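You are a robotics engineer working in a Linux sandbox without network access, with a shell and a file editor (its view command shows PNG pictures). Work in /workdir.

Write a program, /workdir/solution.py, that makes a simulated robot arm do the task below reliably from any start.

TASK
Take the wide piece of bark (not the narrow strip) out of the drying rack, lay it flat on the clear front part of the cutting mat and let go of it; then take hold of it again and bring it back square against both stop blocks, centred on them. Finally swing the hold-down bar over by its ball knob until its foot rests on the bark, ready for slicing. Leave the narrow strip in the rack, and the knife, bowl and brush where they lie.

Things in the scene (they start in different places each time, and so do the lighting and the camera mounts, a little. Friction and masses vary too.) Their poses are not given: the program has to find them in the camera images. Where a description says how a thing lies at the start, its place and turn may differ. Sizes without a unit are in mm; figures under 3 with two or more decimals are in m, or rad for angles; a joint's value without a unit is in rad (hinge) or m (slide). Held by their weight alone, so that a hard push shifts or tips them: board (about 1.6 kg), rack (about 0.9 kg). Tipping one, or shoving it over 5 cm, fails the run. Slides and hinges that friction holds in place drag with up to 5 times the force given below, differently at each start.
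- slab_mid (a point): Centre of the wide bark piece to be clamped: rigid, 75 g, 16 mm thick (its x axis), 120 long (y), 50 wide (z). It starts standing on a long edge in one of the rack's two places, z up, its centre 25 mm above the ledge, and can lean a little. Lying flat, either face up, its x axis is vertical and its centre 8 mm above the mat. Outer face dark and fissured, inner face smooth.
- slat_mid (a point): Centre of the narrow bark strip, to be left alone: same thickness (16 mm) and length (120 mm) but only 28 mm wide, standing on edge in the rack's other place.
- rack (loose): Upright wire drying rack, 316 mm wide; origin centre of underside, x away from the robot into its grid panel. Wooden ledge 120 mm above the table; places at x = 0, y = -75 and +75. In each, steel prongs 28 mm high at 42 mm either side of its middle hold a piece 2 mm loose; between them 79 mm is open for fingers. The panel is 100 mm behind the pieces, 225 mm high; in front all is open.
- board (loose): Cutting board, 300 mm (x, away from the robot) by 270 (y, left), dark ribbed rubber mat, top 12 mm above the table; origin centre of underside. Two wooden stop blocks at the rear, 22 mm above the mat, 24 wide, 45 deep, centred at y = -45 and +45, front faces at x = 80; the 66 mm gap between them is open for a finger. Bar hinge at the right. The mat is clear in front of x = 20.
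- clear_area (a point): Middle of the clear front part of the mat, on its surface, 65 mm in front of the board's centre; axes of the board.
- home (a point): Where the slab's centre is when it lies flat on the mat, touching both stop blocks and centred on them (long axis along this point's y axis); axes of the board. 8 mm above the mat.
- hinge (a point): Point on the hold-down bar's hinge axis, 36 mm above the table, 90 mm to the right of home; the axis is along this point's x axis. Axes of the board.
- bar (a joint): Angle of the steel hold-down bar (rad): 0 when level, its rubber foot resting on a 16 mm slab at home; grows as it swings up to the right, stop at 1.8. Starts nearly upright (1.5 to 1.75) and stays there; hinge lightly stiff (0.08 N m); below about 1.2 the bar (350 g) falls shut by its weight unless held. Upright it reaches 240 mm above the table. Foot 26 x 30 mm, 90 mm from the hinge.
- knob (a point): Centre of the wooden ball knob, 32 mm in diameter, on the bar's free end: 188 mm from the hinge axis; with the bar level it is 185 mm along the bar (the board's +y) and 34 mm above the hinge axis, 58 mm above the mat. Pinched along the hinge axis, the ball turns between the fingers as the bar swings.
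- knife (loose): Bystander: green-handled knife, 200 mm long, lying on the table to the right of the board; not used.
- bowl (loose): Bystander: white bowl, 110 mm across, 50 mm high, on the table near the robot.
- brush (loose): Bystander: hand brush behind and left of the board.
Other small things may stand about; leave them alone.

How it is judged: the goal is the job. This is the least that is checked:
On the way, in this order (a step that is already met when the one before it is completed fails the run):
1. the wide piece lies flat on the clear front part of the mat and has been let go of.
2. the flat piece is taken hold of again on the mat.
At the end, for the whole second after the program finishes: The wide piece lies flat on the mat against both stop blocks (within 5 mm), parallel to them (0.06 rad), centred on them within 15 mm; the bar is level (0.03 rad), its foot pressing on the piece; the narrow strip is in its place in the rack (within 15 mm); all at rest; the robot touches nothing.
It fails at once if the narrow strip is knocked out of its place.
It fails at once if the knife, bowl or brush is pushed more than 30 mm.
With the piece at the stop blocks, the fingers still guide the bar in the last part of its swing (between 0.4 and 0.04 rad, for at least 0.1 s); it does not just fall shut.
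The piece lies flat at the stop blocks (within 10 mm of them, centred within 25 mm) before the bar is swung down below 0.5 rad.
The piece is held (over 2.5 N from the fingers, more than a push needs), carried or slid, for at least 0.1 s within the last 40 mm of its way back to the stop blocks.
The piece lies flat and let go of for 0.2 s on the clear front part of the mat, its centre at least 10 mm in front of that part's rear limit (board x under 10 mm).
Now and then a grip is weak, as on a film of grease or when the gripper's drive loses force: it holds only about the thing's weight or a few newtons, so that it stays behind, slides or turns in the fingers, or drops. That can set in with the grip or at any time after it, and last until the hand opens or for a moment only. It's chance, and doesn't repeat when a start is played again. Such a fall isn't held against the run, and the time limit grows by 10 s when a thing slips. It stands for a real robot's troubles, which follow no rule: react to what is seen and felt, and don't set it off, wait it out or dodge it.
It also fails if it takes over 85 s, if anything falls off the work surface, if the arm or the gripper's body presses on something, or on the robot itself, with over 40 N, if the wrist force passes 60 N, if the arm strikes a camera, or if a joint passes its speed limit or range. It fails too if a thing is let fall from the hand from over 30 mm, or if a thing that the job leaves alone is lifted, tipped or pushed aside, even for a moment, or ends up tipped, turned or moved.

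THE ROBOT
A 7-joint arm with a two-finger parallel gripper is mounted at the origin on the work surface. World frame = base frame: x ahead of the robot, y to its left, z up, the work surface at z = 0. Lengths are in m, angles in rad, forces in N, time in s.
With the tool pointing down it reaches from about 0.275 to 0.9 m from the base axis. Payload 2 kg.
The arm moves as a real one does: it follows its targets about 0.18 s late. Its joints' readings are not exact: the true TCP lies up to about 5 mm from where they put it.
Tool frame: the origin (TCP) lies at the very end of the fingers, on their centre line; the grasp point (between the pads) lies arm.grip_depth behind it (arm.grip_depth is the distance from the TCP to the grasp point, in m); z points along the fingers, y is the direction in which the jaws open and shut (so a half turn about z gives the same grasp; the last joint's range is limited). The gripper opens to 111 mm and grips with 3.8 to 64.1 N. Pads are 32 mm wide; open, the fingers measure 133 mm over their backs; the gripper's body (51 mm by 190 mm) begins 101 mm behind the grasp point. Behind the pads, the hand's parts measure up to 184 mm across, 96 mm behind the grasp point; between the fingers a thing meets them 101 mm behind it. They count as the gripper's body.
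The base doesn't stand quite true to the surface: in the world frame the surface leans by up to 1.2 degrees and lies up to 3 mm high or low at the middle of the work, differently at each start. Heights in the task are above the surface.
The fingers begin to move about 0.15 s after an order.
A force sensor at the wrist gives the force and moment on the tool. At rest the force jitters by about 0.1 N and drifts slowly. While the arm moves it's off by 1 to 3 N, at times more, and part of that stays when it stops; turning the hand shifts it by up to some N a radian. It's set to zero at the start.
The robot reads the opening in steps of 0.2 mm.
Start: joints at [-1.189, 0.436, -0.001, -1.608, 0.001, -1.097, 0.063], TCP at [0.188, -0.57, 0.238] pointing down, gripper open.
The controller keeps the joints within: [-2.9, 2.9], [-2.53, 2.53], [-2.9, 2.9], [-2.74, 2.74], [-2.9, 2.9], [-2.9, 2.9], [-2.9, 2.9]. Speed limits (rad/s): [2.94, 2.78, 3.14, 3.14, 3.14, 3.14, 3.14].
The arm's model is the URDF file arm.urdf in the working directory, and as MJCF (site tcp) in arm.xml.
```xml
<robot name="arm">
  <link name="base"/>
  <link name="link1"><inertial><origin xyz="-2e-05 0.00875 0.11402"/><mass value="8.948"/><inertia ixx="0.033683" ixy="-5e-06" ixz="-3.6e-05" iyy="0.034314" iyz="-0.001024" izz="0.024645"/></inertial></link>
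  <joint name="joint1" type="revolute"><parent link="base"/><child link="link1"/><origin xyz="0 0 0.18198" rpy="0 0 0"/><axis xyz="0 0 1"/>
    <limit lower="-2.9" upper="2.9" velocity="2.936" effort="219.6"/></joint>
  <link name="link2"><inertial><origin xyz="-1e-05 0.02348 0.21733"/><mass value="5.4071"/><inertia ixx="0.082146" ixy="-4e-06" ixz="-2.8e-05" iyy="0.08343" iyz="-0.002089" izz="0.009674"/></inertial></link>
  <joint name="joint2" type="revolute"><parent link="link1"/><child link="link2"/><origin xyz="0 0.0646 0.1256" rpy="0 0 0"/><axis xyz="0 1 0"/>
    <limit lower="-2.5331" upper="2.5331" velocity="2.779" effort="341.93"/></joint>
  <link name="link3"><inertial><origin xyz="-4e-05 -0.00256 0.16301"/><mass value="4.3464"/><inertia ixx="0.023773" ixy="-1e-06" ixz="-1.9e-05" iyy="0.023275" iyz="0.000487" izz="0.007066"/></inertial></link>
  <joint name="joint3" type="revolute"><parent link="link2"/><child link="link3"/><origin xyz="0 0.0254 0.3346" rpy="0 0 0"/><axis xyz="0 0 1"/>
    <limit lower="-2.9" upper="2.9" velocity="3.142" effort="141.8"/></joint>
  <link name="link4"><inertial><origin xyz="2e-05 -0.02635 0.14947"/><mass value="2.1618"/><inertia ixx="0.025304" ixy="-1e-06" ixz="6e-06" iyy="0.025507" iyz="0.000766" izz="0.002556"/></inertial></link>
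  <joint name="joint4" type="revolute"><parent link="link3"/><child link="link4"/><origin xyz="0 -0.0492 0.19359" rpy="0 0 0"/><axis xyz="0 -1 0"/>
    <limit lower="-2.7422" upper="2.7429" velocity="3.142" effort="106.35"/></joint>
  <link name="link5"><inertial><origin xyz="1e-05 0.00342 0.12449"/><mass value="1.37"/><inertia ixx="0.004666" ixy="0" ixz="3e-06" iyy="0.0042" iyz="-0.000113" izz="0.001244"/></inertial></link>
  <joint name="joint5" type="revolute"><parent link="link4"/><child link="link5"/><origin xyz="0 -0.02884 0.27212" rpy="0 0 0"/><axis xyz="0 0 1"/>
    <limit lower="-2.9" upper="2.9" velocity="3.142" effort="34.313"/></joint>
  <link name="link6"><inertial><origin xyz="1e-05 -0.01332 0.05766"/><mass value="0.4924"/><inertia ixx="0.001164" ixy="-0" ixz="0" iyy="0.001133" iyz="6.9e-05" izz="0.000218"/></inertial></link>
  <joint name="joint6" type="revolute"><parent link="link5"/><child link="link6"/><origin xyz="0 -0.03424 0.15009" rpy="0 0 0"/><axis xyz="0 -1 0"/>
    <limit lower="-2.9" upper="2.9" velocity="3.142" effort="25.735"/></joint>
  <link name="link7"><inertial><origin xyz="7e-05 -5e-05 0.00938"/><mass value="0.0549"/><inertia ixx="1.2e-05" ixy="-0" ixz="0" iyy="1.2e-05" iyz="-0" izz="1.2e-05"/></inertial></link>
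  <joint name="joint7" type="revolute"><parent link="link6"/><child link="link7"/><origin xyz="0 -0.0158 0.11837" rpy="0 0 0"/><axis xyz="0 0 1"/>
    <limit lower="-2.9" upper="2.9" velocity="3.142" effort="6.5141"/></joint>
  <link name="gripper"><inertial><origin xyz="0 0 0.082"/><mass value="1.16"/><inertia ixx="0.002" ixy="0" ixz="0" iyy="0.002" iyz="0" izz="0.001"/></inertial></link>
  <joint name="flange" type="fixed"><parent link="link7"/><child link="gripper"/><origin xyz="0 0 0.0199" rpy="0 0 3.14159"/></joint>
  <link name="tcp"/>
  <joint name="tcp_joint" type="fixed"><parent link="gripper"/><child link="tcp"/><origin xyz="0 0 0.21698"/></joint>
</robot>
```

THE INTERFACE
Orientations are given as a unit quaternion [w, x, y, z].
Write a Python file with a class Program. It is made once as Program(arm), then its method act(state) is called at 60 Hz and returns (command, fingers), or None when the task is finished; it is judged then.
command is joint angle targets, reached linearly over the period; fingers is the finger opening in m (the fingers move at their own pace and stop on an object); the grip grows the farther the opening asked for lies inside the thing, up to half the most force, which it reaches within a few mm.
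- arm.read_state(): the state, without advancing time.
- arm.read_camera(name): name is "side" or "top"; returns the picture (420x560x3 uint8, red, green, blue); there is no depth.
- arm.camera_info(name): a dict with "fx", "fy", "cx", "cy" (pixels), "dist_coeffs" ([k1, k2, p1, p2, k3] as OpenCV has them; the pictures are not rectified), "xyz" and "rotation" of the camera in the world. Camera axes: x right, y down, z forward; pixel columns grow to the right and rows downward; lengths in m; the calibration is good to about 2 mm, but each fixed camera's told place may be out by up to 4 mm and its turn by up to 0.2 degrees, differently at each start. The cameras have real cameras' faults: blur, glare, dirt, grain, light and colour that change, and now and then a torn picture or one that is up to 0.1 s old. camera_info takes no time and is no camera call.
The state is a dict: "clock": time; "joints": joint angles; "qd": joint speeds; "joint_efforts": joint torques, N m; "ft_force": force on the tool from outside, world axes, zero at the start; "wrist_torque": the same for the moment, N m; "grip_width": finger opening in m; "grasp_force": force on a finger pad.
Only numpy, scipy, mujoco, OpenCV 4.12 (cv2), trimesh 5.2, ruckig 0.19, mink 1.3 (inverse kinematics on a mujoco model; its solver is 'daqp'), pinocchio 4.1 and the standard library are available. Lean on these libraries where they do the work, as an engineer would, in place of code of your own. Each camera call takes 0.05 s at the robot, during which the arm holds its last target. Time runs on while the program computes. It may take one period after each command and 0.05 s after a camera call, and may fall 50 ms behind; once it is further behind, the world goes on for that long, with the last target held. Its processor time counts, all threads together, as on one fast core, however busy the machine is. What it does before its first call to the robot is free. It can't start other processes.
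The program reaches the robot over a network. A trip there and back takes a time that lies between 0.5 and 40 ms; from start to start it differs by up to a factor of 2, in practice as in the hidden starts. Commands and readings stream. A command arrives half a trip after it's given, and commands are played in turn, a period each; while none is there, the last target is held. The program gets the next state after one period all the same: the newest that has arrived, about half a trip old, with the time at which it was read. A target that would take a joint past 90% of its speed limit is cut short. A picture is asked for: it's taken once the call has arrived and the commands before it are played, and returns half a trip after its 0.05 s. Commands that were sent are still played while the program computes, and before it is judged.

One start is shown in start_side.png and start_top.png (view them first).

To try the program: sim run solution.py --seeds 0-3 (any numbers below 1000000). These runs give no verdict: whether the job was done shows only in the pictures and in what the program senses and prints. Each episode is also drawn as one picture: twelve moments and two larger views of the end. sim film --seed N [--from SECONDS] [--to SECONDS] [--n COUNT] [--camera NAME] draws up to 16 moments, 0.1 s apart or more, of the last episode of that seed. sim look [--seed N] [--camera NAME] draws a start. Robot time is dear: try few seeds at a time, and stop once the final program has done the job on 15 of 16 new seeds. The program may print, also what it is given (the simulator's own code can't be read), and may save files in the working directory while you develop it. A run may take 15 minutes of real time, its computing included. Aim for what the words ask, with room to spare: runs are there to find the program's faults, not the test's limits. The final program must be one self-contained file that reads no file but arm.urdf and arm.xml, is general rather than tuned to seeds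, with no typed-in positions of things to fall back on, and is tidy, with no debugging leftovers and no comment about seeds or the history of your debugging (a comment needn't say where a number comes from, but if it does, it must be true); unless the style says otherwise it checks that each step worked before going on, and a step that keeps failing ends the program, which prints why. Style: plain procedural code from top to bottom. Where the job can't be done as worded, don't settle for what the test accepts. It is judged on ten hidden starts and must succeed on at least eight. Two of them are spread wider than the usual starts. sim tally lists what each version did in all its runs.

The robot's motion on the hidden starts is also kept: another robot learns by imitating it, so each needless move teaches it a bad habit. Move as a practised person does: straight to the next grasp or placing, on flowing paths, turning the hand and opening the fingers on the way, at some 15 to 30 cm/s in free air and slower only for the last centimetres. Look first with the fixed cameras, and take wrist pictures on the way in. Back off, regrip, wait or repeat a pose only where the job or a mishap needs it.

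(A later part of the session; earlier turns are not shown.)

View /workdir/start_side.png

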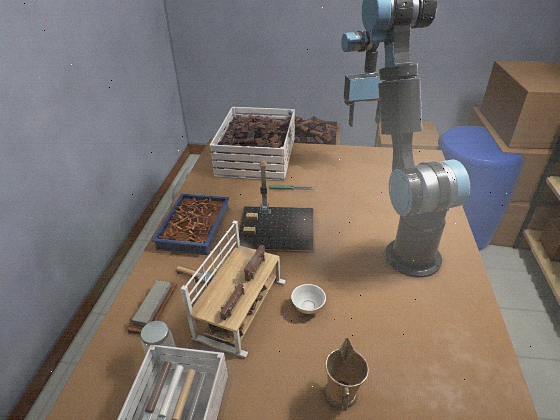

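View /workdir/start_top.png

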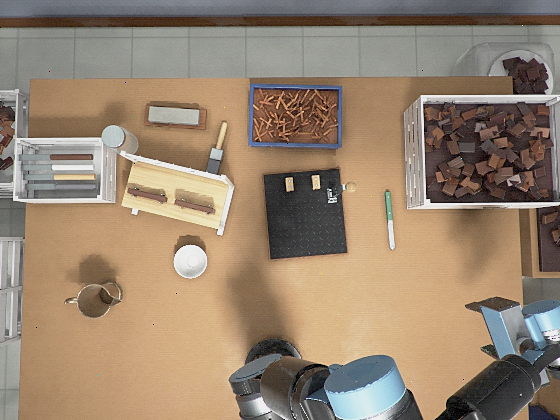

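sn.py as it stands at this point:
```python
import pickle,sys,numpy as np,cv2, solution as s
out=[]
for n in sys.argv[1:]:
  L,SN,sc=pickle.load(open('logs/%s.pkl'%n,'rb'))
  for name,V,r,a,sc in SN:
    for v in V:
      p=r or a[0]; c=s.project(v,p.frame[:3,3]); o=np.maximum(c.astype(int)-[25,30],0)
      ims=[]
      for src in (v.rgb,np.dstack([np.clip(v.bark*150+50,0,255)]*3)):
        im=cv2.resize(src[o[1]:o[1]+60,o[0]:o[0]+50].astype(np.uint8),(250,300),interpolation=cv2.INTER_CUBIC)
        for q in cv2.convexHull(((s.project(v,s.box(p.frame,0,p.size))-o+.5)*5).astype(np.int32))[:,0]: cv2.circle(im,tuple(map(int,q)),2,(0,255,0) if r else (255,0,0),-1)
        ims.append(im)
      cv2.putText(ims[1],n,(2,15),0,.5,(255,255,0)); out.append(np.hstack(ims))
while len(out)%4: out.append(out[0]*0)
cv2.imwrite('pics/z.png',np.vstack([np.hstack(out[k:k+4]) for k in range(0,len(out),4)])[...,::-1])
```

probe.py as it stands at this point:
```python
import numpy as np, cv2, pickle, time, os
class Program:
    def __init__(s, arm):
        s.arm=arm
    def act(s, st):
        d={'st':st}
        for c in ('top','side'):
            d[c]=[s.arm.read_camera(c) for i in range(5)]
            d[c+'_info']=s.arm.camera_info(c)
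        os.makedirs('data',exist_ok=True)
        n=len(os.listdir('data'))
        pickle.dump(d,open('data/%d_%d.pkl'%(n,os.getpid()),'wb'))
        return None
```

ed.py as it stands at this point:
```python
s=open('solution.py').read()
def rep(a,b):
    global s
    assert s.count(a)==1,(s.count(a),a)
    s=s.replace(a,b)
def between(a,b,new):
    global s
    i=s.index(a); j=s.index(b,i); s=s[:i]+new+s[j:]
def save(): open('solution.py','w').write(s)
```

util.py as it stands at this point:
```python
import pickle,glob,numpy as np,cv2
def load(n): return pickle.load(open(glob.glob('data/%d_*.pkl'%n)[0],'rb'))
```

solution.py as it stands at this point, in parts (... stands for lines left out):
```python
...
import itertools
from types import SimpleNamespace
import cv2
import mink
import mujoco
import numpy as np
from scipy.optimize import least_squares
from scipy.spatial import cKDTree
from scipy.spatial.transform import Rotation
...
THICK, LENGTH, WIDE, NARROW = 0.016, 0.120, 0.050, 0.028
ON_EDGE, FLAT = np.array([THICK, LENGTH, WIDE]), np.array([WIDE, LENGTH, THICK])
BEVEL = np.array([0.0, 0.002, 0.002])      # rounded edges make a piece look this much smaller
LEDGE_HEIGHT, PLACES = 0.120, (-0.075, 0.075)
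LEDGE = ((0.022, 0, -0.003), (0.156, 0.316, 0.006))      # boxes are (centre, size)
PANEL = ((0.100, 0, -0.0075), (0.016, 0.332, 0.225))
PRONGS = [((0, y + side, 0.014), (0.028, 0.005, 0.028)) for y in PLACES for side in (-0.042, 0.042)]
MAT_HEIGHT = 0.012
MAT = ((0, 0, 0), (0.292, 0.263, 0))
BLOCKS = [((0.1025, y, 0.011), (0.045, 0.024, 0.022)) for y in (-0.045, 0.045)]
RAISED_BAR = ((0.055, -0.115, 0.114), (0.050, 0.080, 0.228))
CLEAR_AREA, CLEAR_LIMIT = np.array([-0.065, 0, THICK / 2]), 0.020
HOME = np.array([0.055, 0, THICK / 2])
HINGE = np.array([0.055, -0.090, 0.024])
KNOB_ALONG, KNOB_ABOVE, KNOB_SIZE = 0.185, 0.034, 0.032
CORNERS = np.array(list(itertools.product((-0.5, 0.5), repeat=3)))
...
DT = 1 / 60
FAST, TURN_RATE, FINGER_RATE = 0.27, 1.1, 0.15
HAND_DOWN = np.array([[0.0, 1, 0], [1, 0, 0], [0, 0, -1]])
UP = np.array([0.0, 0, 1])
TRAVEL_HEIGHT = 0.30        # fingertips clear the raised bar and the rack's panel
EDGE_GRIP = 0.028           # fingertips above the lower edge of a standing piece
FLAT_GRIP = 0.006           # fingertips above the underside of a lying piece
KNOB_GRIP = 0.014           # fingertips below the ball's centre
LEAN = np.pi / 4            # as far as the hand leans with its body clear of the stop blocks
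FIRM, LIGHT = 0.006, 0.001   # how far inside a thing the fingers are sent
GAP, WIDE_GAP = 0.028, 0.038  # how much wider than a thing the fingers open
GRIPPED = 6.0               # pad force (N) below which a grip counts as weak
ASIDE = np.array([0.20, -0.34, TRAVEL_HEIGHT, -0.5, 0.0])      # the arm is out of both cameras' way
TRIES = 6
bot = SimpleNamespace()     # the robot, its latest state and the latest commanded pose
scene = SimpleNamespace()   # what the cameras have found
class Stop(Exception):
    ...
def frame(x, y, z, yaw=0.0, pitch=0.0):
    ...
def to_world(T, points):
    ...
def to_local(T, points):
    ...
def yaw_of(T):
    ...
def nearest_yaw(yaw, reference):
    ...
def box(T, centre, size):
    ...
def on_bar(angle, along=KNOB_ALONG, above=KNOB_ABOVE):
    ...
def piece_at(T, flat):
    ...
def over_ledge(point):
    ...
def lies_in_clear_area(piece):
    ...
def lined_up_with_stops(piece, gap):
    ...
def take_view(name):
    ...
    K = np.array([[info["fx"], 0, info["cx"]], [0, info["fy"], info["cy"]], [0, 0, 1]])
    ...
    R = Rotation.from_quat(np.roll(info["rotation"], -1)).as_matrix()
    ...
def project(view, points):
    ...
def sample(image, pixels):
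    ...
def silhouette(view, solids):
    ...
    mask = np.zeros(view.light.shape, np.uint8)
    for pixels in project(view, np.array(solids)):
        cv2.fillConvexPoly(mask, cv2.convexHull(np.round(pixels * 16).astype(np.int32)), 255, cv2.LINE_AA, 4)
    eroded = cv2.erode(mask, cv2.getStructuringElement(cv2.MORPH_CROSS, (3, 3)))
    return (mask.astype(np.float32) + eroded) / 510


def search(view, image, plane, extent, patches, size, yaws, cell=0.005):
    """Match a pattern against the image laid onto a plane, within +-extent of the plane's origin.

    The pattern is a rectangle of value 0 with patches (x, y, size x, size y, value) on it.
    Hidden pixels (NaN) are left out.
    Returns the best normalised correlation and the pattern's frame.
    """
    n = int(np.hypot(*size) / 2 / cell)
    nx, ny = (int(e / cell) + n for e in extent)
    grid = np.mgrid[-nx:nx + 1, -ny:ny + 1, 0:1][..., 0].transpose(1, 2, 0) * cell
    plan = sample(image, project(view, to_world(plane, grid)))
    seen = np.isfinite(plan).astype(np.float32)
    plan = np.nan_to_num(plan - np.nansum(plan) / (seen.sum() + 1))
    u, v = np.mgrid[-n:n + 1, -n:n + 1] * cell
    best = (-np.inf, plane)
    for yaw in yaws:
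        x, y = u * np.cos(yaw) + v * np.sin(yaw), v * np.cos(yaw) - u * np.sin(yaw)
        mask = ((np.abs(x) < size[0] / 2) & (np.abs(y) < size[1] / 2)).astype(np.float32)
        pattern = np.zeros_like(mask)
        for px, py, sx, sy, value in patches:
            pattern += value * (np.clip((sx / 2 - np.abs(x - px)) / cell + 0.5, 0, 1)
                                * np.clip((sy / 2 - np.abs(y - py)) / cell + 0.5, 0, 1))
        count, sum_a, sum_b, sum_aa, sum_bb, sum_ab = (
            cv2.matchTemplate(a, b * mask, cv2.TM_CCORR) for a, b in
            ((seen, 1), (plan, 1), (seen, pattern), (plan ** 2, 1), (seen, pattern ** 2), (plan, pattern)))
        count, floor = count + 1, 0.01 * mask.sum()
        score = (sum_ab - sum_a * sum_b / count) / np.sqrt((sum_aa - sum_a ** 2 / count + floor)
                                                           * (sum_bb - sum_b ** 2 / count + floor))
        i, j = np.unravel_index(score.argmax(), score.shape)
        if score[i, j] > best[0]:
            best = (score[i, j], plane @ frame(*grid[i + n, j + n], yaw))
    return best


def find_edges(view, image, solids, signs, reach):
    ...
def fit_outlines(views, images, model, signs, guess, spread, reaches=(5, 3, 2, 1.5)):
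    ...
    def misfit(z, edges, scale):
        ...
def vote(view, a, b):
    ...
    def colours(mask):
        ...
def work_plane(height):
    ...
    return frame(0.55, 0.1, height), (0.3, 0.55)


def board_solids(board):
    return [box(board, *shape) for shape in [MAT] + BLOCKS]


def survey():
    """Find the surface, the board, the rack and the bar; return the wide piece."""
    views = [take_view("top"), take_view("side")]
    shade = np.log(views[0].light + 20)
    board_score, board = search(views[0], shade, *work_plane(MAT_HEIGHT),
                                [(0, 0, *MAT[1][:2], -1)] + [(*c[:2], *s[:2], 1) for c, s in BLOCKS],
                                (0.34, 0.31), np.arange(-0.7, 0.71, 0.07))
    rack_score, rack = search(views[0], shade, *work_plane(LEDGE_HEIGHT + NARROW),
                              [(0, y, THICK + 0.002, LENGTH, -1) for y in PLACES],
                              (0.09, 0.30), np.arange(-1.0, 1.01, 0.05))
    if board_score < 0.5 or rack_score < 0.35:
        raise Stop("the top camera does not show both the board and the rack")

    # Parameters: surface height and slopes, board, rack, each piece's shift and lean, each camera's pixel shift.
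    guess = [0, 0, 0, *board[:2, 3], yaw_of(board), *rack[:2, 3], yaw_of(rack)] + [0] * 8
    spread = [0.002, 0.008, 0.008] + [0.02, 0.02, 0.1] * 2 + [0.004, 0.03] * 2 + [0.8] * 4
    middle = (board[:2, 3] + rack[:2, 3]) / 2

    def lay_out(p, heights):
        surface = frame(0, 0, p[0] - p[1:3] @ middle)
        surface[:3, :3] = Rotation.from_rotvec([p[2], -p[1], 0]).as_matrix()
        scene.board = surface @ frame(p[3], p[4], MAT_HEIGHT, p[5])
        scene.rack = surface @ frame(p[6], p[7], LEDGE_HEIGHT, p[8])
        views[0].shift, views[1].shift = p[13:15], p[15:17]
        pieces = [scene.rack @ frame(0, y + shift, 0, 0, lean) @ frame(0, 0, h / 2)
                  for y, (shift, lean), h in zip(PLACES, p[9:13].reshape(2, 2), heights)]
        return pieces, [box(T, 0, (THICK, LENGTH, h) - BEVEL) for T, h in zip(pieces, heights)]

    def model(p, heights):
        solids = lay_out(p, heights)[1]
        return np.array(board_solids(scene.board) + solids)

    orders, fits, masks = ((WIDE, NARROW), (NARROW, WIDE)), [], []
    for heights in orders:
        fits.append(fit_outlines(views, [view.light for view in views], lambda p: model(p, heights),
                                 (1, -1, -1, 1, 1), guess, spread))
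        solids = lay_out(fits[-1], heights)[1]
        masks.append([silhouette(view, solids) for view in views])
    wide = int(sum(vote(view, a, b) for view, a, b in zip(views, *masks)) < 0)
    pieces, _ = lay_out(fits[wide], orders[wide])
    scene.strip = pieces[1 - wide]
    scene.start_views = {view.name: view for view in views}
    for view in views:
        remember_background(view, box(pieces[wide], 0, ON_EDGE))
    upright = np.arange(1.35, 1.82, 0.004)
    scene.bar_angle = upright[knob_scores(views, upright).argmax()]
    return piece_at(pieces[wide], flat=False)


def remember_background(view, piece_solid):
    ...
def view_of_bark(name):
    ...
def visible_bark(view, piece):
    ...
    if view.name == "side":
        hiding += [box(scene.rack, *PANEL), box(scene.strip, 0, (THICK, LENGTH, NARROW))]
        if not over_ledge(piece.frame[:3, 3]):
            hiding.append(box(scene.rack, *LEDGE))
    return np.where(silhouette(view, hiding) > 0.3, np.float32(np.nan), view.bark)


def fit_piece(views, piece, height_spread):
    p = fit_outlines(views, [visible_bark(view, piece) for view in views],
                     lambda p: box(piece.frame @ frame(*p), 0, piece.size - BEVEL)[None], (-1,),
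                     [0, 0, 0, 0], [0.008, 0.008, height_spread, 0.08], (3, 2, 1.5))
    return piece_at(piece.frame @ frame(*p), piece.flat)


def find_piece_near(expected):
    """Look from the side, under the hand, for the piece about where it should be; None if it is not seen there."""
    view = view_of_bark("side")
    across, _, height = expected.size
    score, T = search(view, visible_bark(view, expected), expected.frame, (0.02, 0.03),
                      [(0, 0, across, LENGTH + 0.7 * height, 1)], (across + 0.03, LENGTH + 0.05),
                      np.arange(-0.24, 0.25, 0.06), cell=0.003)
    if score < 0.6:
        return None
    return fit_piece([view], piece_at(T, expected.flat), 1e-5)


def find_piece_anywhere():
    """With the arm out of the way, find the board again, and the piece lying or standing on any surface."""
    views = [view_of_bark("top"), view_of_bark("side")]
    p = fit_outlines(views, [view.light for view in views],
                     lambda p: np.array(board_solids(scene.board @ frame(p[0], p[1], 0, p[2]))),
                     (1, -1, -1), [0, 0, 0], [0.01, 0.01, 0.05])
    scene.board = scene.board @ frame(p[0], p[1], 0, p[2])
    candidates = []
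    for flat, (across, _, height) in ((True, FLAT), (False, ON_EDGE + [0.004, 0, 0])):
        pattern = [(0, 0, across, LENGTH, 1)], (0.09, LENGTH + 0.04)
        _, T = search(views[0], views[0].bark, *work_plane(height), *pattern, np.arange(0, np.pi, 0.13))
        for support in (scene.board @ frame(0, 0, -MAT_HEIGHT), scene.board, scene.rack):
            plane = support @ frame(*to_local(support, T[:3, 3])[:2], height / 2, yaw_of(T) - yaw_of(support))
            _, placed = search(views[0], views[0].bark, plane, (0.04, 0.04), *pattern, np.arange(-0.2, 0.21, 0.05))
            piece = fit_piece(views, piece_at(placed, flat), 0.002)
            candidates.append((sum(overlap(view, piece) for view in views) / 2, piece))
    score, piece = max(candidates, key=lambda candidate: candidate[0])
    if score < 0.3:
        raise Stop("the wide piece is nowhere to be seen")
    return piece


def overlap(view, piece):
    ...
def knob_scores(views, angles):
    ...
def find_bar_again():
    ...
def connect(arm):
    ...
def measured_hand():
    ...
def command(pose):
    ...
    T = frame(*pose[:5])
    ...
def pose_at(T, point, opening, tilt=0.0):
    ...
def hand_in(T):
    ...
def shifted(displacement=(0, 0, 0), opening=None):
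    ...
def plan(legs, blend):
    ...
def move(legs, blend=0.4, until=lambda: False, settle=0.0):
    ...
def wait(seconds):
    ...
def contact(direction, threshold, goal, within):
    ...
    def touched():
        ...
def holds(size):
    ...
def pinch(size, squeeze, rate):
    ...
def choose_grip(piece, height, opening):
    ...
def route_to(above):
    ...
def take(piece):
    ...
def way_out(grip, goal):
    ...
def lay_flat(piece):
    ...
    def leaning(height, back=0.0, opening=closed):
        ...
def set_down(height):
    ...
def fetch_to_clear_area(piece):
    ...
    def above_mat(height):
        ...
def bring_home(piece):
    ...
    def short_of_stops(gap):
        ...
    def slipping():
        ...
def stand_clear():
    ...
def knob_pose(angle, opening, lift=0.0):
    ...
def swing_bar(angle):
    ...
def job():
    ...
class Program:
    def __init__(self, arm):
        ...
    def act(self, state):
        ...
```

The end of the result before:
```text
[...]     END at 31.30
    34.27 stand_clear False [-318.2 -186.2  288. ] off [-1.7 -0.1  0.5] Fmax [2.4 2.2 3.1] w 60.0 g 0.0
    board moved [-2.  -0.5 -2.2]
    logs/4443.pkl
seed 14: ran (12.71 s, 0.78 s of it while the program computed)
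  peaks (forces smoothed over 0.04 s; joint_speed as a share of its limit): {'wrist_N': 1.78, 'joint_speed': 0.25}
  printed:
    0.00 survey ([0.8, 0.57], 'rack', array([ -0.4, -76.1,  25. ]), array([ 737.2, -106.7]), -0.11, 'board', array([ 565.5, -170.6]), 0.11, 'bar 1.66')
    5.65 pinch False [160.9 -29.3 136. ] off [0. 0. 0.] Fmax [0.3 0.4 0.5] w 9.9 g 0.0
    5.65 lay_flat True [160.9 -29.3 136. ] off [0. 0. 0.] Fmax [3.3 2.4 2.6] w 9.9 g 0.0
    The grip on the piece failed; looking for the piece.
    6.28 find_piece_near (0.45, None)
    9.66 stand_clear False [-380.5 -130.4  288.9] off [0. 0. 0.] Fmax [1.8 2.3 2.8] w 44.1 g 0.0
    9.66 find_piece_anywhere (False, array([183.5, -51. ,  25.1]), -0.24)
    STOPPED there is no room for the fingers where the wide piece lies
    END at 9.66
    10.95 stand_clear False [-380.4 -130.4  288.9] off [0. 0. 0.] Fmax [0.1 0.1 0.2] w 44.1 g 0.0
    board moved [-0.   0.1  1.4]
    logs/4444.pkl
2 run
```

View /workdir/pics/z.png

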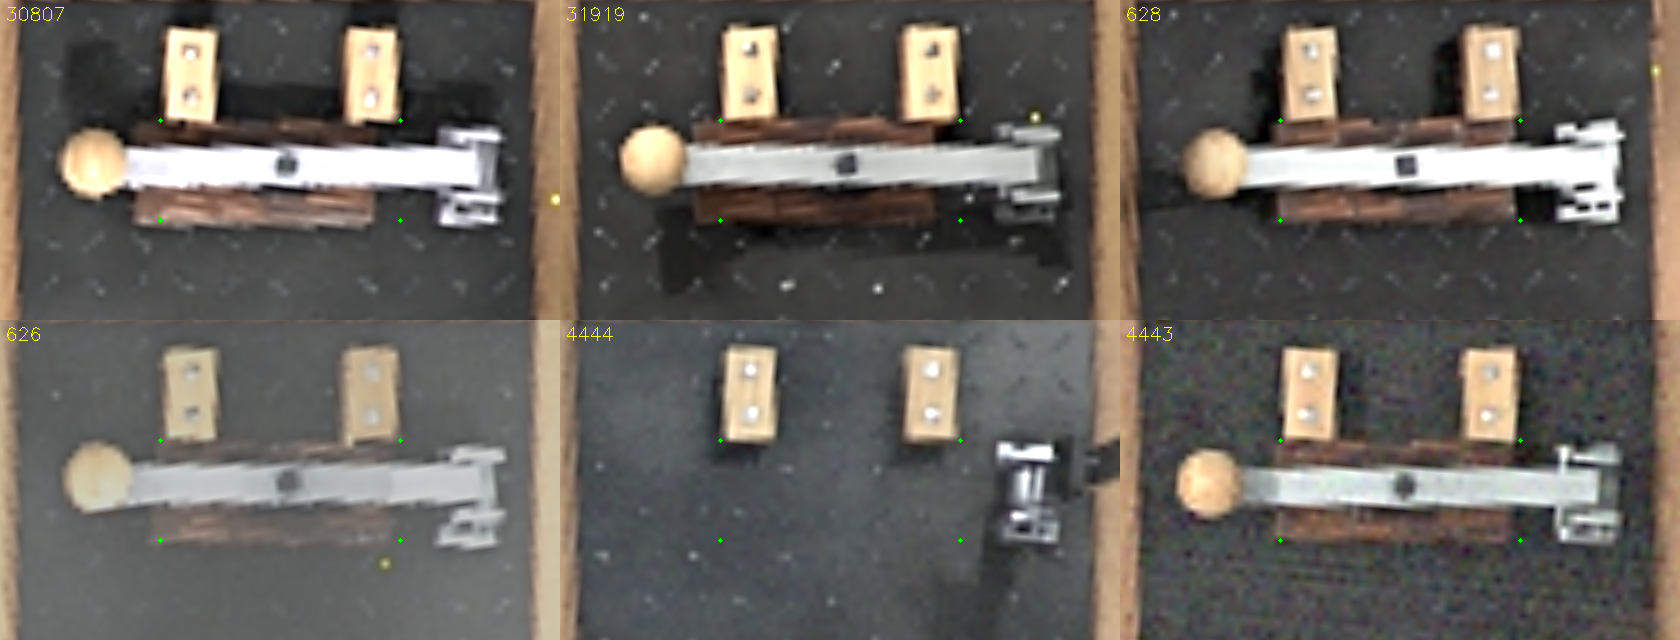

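```bash
cd /workdir; python sn.py 30807 31919 21696 23736 23575 21694 626
```

View /workdir/pics/z.png

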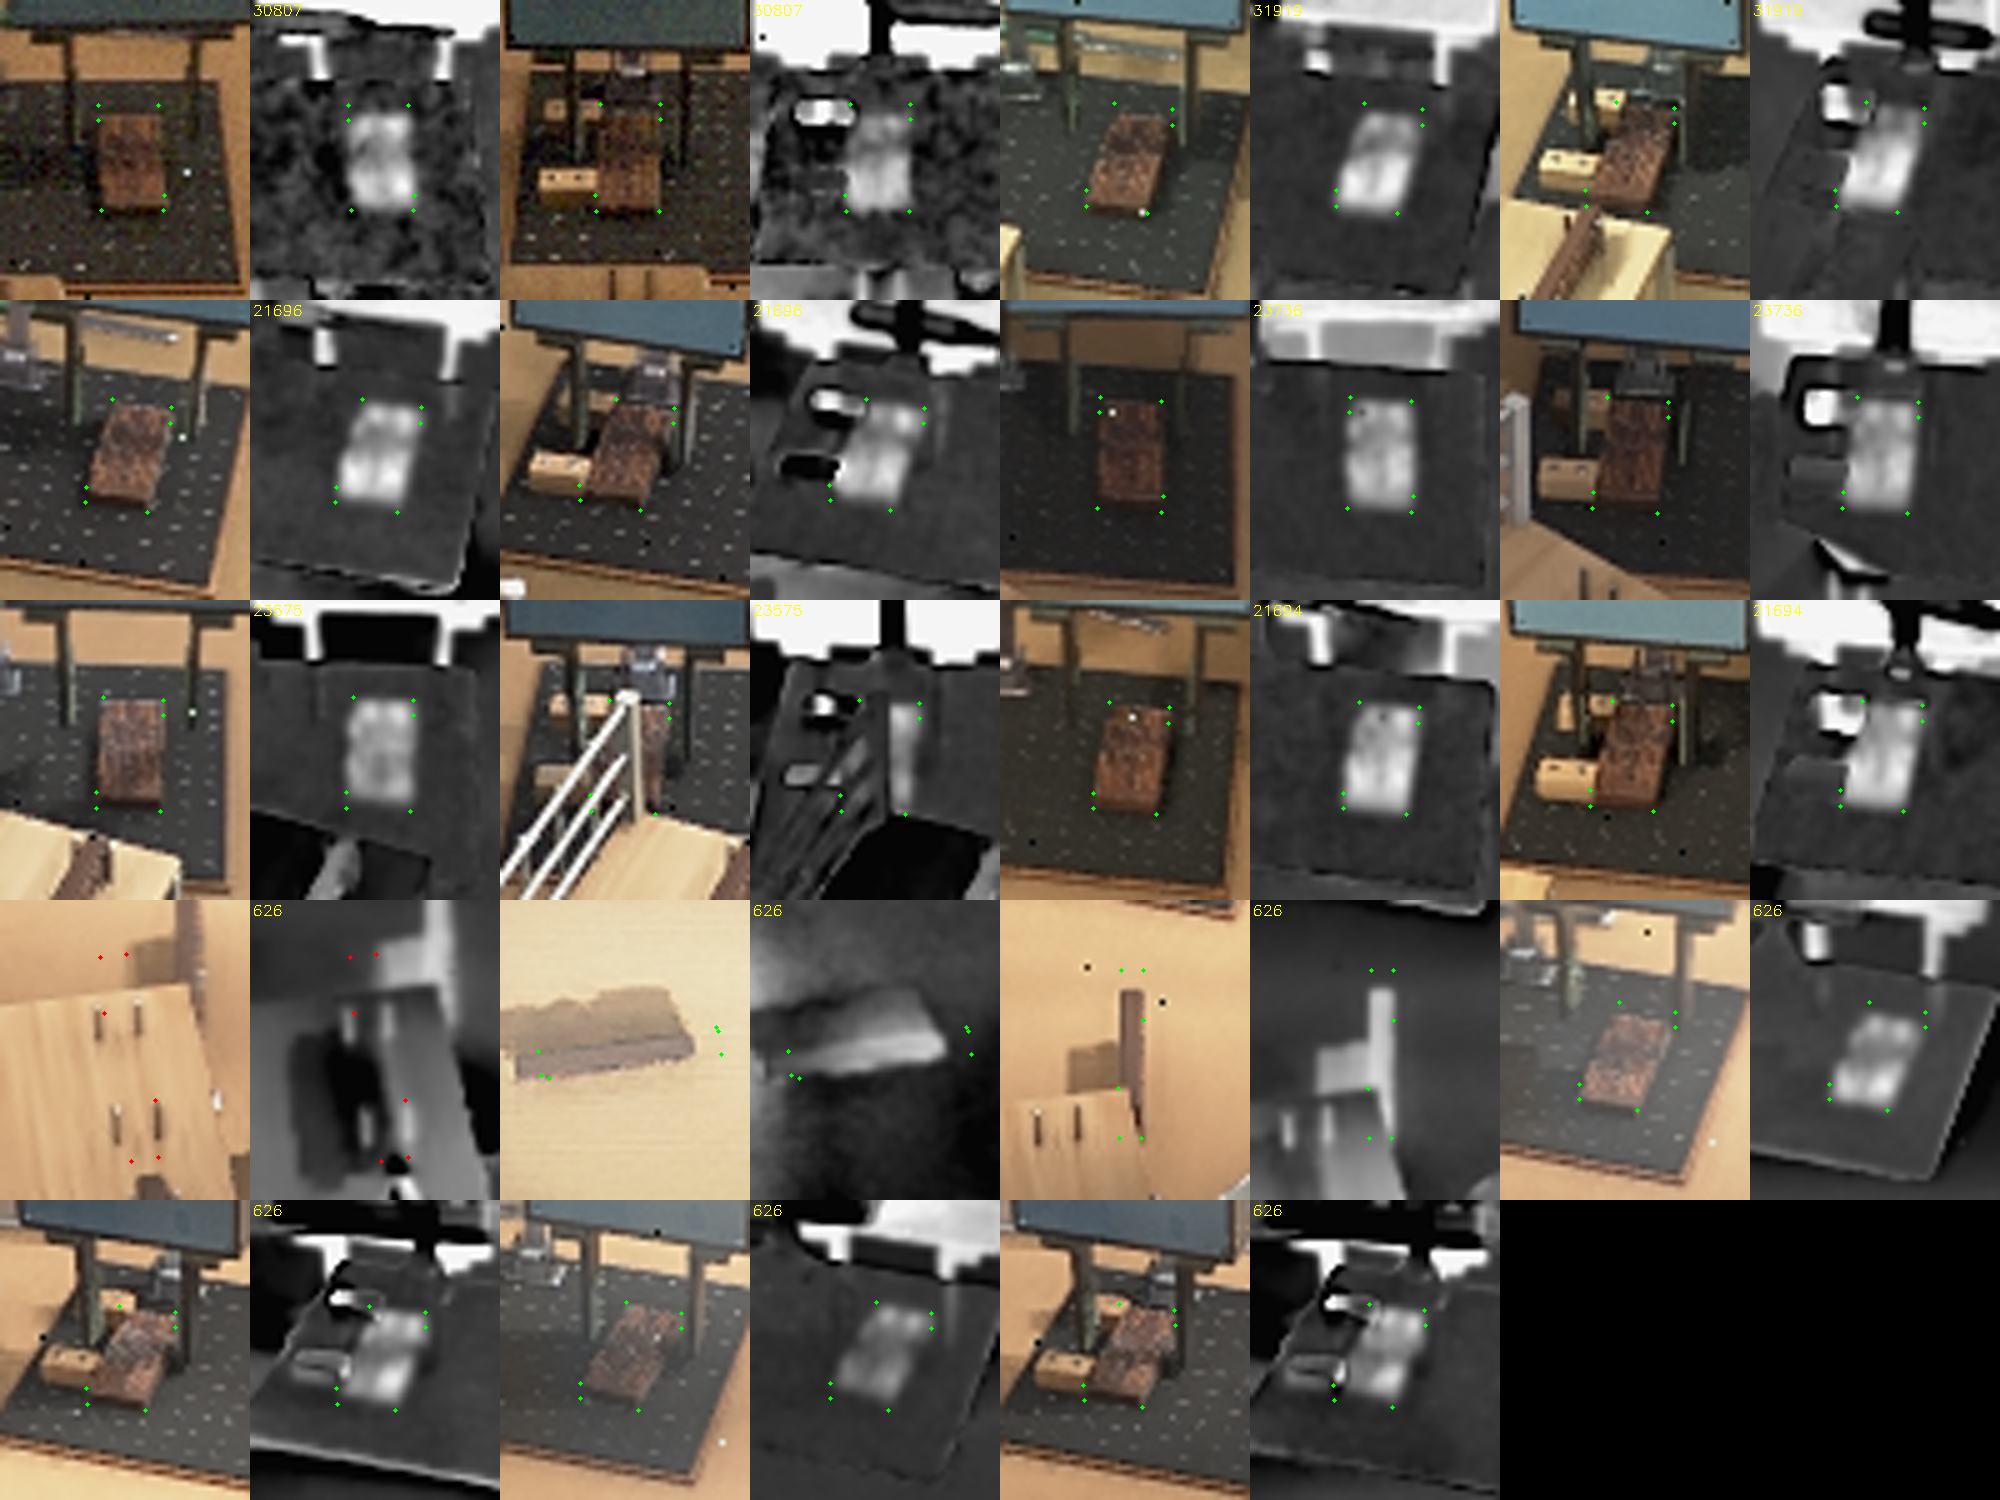

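```bash
cd /workdir; sed -i 's/range(5)/range(3)/; s/n=len(os.listdir(.data.))/n=len(os.listdir("data"))/' probe.py; sim run probe.py --seeds 100-131 | tail -1; ls data | wc -l
cat > t5.py <<'E'
import pickle,glob,os,numpy as np,cv2,solution as s
from t6 import views
def pat(v,B,kind):
    sh=np.log(v.light+20); P=[(0,y,.018,.12,-1) for y in s.PLACES]
    if kind==0: return sh,P,(.09,.30),0
    if kind==1: return sh,[(-.015,*p[1:]) for p in P],(.125,.30),-.015
    red=np.log(cv2.GaussianBlur(v.rgb[...,0],(0,0),.6)+20)
    if kind==2:
        g=np.log(cv2.GaussianBlur(v.rgb[...,1],(0,0),.6)+20); b=np.log(cv2.GaussianBlur(v.rgb[...,2],(0,0),.6)+20)
        return 2*g-b,[(-.015,*p[1:]) for p in P],(.125,.30),-.015
    if kind==3:
        return sh,[(-.03,*p[1:]) for p in P]+[(.07,0,.025,.3,.4)],(.16,.30),-.03
R=[]
for f in sorted(glob.glob('data/*'),key=os.path.getmtime):
    V=views(f); v=V[0]; row=[]
    for kind in range(4):
        im,P,size,_=pat(v,None,kind)
        a,T=s.search(v,im,*s.work_plane(.148),P,size,np.arange(-1,1.01,.07))
        m=s.silhouette(v,[s.box(T,0,(.1,.4,.01))])>0
        im2=np.where(m,np.float32(np.median(im)),im)
        b,T2=s.search(v,im2,*s.work_plane(.148),P,size,np.arange(-1,1.01,.07))
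        row+=[a,b,T[1,3]]
    R.append(row)
R=np.array(R); np.set_printoptions(linewidth=200,precision=2,suppress=True)
for k in range(4): print(k,'min true',np.sort(R[:,3*k])[:5],'max false',np.sort(R[:,3*k+1])[-5:],'margin',np.sort(R[:,3*k]-R[:,3*k+1])[:6],'wrong',(R[:,3*k+2]<.1).sum())
E
cat > t6.py <<'E'
import pickle,solution as s
class A:
    def __init__(a,d): a.d=d; a.i=0
    def camera_info(a,c): return a.d[c+'_info']
    def read_camera(a,c): a.i+=1; return a.d[c][a.i%3]
def views(f):
    s.bot.arm=A(pickle.load(open(f,'rb'))); return [s.take_view('top'),s.take_view('side')]
E
OMP_NUM_THREADS=1 python t5.py
```

```text
32 run
48
0 min true [0.53 0.55 0.56 0.57 0.57] max false [0.57 0.57 0.59 0.6  0.69] margin [0.01 0.01 0.02 0.03 0.03 0.04] wrong 2
1 min true [0.52 0.53 0.53 0.55 0.55] max false [0.51 0.52 0.55 0.56 0.61] margin [0.   0.01 0.03 0.06 0.09 0.1 ] wrong 0
2 min true [0.57 0.59 0.59 0.6  0.6 ] max false [0.51 0.52 0.53 0.53 0.61] margin [0.06 0.09 0.11 0.11 0.14 0.15] wrong 0
3 min true [0.42 0.43 0.47 0.48 0.48] max false [0.48 0.48 0.48 0.49 0.5 ] margin [0.   0.01 0.01 0.01 0.01 0.01] wrong 0
```

```bash
cd /workdir; python - <<'E'
from ed import *
rep("def search(view, image, plane, extent, patches, size, yaws, cell=0.005):","def search(view, image, plane, extent, patches, size, yaws, cell=0.005, weight=None):")
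rep("    Hidden pixels (NaN) are left out.\n","    Hidden pixels (NaN) are left out; a weight image scales the score by where the pattern's centre falls.\n")
rep("    plan = sample(image, project(view, to_world(plane, grid)))\n","""    pixels = project(view, to_world(plane, grid))
    plan = sample(image, pixels)
    weight = 1.0 if weight is None else sample(weight, pixels[n:-n, n:-n])
""")
rep("""        score = (sum_ab - sum_a * sum_b / count) / np.sqrt((sum_aa - sum_a ** 2 / count + floor)
                                                           * (sum_bb - sum_b ** 2 / count + floor))
""","""        variance_a, variance_b = sum_aa - sum_a ** 2 / count + floor, sum_bb - sum_b ** 2 / count + floor
        score = weight * (sum_ab - sum_a * sum_b / count) / np.sqrt(variance_a * variance_b)
""")
save()
E
cat > t5.py <<'E'
import pickle,glob,os,numpy as np,cv2,solution as s
from t6 import views
def feat(v):
    l=np.log(cv2.GaussianBlur(v.rgb,(0,0),.6)+20); w=l[...,0]-l[...,2]
    w=cv2.GaussianBlur(w,(0,0),1)
    ref=np.median(s.sample(w,s.project(v,s.to_world(s.frame(.55,.1,0),np.mgrid[-.3:.3:.02,-.5:.5:.02,0:1][...,0].transpose(1,2,0)))))
    return 2*l[...,1]-l[...,2], cv2.GaussianBlur(np.clip(w/(.4*ref),0,1),(0,0),10)**2
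def side(v,T):
    im,w=feat(v)
    y=np.r_[-.12:-.03:10j,.03:.12:10j]
    P=np.array([[(x,yy,z) for yy in y] for x,z in((0,-.014),(-.04,-.028),(.045,-.028))])
    a=s.sample(im,s.project(v,s.to_world(T,P)))
    return np.median(np.minimum(a[1],a[2])-a[0]), np.median(np.maximum(a[1],a[2])-a[0])
R=[]
for f in sorted(glob.glob('data/*'),key=os.path.getmtime):
    V=views(f); v=V[0]; im,w=feat(v); P=[(-.01,y,.018,.12,-1) for y in s.PLACES]; size=(.11,.3)
    a,T=s.search(v,im,*s.work_plane(.148),P,size,np.arange(-1,1.01,.07),weight=w)
    m=s.silhouette(v,[s.box(T,0,(.12,.4,.01))])>0
    b,T2=s.search(v,im,*s.work_plane(.148),P,size,np.arange(-1,1.01,.07),weight=w*~m)
    R.append([a,b,T[1,3],*side(V[1],T@s.frame(-.01,0,0)),*side(V[1],T2@s.frame(-.01,0,0)),T[0,3],s.yaw_of(T),*T2[:2,3]])
R=np.array(R); np.set_printoptions(linewidth=200,precision=2,suppress=True)
print(R[np.argsort(R[:,0]-R[:,1])[:8]]); print(R.min(0),R.max(0),sep='\n')
E
OMP_NUM_THREADS=1 python t5.py
```

```text
[[ 0.61  0.42  0.43  0.79  0.81 -0.01  0.2   0.43  0.54  0.38  0.37]
 [ 0.6   0.41  0.4   0.25  0.56 -0.03  0.16  0.44  0.19  0.76  0.07]
 [ 0.63  0.42  0.27  0.75  0.9   0.33  0.37  0.42 -0.37  0.76  0.39]
 [ 0.67  0.46  0.15  0.81  0.94  0.11  0.23  0.57 -0.16  0.82  0.37]
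 [ 0.72  0.5   0.32  0.65  0.72  0.12  0.26  0.63  0.26  0.57  0.29]
 [ 0.6   0.38  0.4   0.78  0.8  -0.29 -0.01  0.43  0.12  0.77  0.4 ]
 [ 0.61  0.38  0.24  0.64  0.72 -0.03  0.05  0.43 -0.02  0.81  0.38]
 [ 0.62  0.35  0.32  0.74  0.9  -0.79 -0.05  0.54 -0.16  0.75  0.42]]
[ 0.58  0.27  0.15 -0.13  0.33 -0.79 -0.05  0.4  -0.65  0.28 -0.15]
[0.79 0.5  0.43 0.9  1.06 0.57 0.86 0.65 0.54 0.85 0.54]
```

```bash
cd /workdir; python - <<'E'
from ed import *
between('def survey():','    # Parameters: surface','''def find_board_roughly(top):
    patches = [(0, 0, *MAT[1][:2], -1)] + [(*centre[:2], *size[:2], 1) for centre, size in BLOCKS]
    score, board = search(top, np.log(top.light + 20), *work_plane(MAT_HEIGHT), patches, (0.34, 0.31),
                          np.arange(-0.7, 0.71, 0.07))
    if score < 0.45:
        raise Stop("the top camera does not show the board")
    return board


def find_rack_roughly(top):
    """Two dark bars in line, with the colour of wood all around them."""
    red, green, blue = cv2.split(np.log(cv2.GaussianBlur(top.rgb, (0, 0), 0.6) + 20))
    warmth = cv2.GaussianBlur(red - blue, (0, 0), 1)
    table = np.median(warmth[silhouette(top, [box(work_plane(0)[0], 0, (0.6, 1.0, 0))]) > 0.5])
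    wooden = cv2.GaussianBlur(np.clip(warmth / (0.4 * table), 0, 1), (0, 0), 10) ** 2
    patches = [(-0.01, y, THICK + 0.002, LENGTH, -1) for y in PLACES]
    score, rack = search(top, 2 * green - blue, *work_plane(LEDGE_HEIGHT + NARROW), patches, (0.11, 0.30),
                         np.arange(-1.02, 1.03, 0.06), weight=wooden)
    if score < 0.4:
        raise Stop("the top camera does not show the rack with its two pieces")
    return rack @ frame(-0.01, 0, 0)


def survey():
    """Find the surface, the board, the rack and the bar; return the wide piece."""
    views = [take_view("top"), take_view("side")]
    board, rack = find_board_roughly(views[0]), find_rack_roughly(views[0])

''')
between('def fit_piece(','def find_piece_near','''def fit_piece(views, piece, height_spread, reaches):
    """Refine the piece's pose. Its lower edges are often lost in shade, so how much of them shows is fitted too."""
    def model(p):
        return box(piece.frame @ frame(*p[:4]), p[4] / 2 * UP, piece.size - BEVEL - p[4] * UP)[None]

    p = fit_outlines(views, [visible_bark(view, piece) for view in views], model, (-1,),
                     [0, 0, 0, 0, 0.006], [0.008, 0.008, height_spread, 0.08, 0.006], reaches)
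    return piece_at(piece.frame @ frame(*p[:4]), piece.flat)


''')
rep("piece_at(T, expected.flat), 1e-5)","piece_at(T, expected.flat), 1e-5, (4, 3, 2))")
rep("piece_at(placed, flat), 0.002)","piece_at(placed, flat), 0.002, (8, 5, 3, 2))")
save()
E
cat > t7.py <<'E'
import pickle,glob,os,numpy as np,solution as s
np.set_printoptions(linewidth=200,precision=1,suppress=True)
for f in sorted(glob.glob('logs/*.pkl'),key=os.path.getmtime)[3:]:
    L,SN,_=pickle.load(open(f,'rb')); row=[]
    for name,V,r,a,sc in SN:
        vars(s.scene).update(sc); s.view_of_bark=lambda n:[v for v in V if v.name==n][0]
        p=s.find_piece_near(a[0]) if 'near' in name else s.find_piece_anywhere()
        row.append(None if p is None else np.r_[s.to_local(s.scene.board,p.frame[:3,3])[:2],s.nearest_yaw(s.yaw_of(p.frame)-s.yaw_of(s.scene.board),0), s.to_local(s.scene.board,r.frame[:3,3])[1] if r else 0]*1e3)
    print(f,*row)
E
python t7.py; sed -i 's/range(16)/range(48)/' t4.py; cat > t8.py <<'E'
from util import *; import solution as s,os,time; from t6 import A
ov=s.vote; VS=[]
def vote(*a): VS.append(ov(*a)); return VS[-1]
s.vote=vote; out=[]; M=[]
for f in sorted(glob.glob('data/*'),key=os.path.getmtime):
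    s.bot.arm=A(pickle.load(open(f,'rb'))); t=time.process_time(); p=s.survey(); t=time.process_time()-t
    v=s.scene.start_views['side']; M.append((abs(sum(VS[-2:])),*VS[-2:],s.scene.bar_angle,t,len(M)))
    c=s.project(v,s.scene.rack[:3,3]).astype(int)-[35,60]
    im=cv2.resize(v.rgb[c[1]:c[1]+100,c[0]:c[0]+70].astype(np.uint8),None,fx=3,fy=3,interpolation=cv2.INTER_CUBIC)
    cv2.polylines(im,[cv2.convexHull(((s.project(v,s.box(p.frame,0,p.size+.004))-c+.5)*3).astype(np.int32))],True,(0,255,0),1)
    out.append(im)
M=np.array(M); np.set_printoptions(precision=2,suppress=True); print(M[np.argsort(M[:,0])[:8]]); print(np.sort(M[:,3]),M[:,4].mean())
out=out[16:]; cv2.imwrite('pics/z.png',np.vstack([np.hstack(out[k:k+8]) for k in range(0,len(out),8)])[...,::-1])
E
OMP_NUM_THREADS=1 python t8.py
```

View /workdir/pics/z.png

```text
logs/18290.pkl [-55.7  -0.2  16.4  -0.1] [ 60.7  -0.1 106.4  -2.2]
logs/18292.pkl [-64.1  -1.7  28.6  -2.9] [-51.1  -0.9  66.5  -2.4] [60.3  5.  86.   2.3]
logs/18289.pkl [-65.6  -2.7  39.5  -3.9] [ 53.6   5.5 118.4   5.5] [-64.6  -2.8  55.4  -4. ] [ 53.2   4.9 102.5   5. ]
logs/21695.pkl [-64.5  -3.8  34.3 -14.7] [54.5 12.8 16.9  2.8]
logs/21696.pkl [-61.3  -5.1   3.7  -5.9] [ 53.5   0.6 -18.5   0.1]
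logs/21694.pkl [-63.8  -0.6   5.2  -1.3] [57.3  2.6 17.4 -0.6]
logs/21697.pkl [-36.1 459.8 174.7 457.8] [-64.1   1.7  21.5   0.6] [59.6  2.7 54.2  1. ]
logs/23373.pkl [-62.   -3.7   4.6  -8.8] [58.6  6.6 46.6  6.4]
logs/23575.pkl [-68.1  -5.2   5.4  -5.5] [ 54.4   0.7 -12.2   0.8]
logs/23736.pkl [-61.1  -5.1  35.8  -6.6] [57.1  4.6  9.8  3.4]
logs/23838.pkl [-62.5  -2.9  33.2  -4.2] [56.2  3.  30.5 -2.5]
logs/30807.pkl [-64.4  -3.5   6.3 -14.1] [55.  11.8 11.4  0.4]
logs/31919.pkl [-61.8  -4.    3.2 -12.5] [58.5 10.1 54.2 10.1]
logs/628.pkl None [-84.6 196.3 115.6 196.5] [-71.4   5.4  27.1   5.5] [56.9 -2.2 -0.6 -1.9]
logs/626.pkl None [-122.7  334.2  272.2  319.6] [-69.9  14.8 -15.6   1.7] [56.4 12.7 96.5 11.9] [-63.8   2.7 -30.4   3.3] [57.5  0.  78.7  0.5]
logs/4444.pkl None [ 183.4  -51.1 -238.8  -51. ]
logs/4443.pkl [-64.8  -3.1   3.1  -3.9] [56.7  4.   5.9  2.3]
[[ 15.54   4.97  10.57   1.7    0.68  27.  ]
 [ 19.72  11.77   7.95   1.59   0.58  10.  ]
 [ 21.29   1.7  -22.98   1.72   0.59  17.  ]
 [ 22.44  12.25  10.19   1.73   0.69   1.  ]
 [ 23.56  13.96   9.6    1.65   0.49  37.  ]
 [ 24.02  -2.96 -21.05   1.55   0.48  39.  ]
 [ 24.49   8.57  15.91   1.66   0.56  11.  ]
 [ 28.02   1.17  26.84   1.65   0.66   2.  ]]
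[1.49 1.49 1.51 1.51 1.51 1.51 1.52 1.52 1.52 1.53 1.54 1.54 1.55 1.57
 1.58 1.58 1.59 1.6  1.6  1.61 1.61 1.62 1.62 1.63 1.64 1.65 1.65 1.65
 1.65 1.65 1.66 1.66 1.67 1.67 1.68 1.68 1.68 1.69 1.7  1.7  1.7  1.71
 1.72 1.73 1.73 1.73 1.75 1.82] 0.5719723942499999
```

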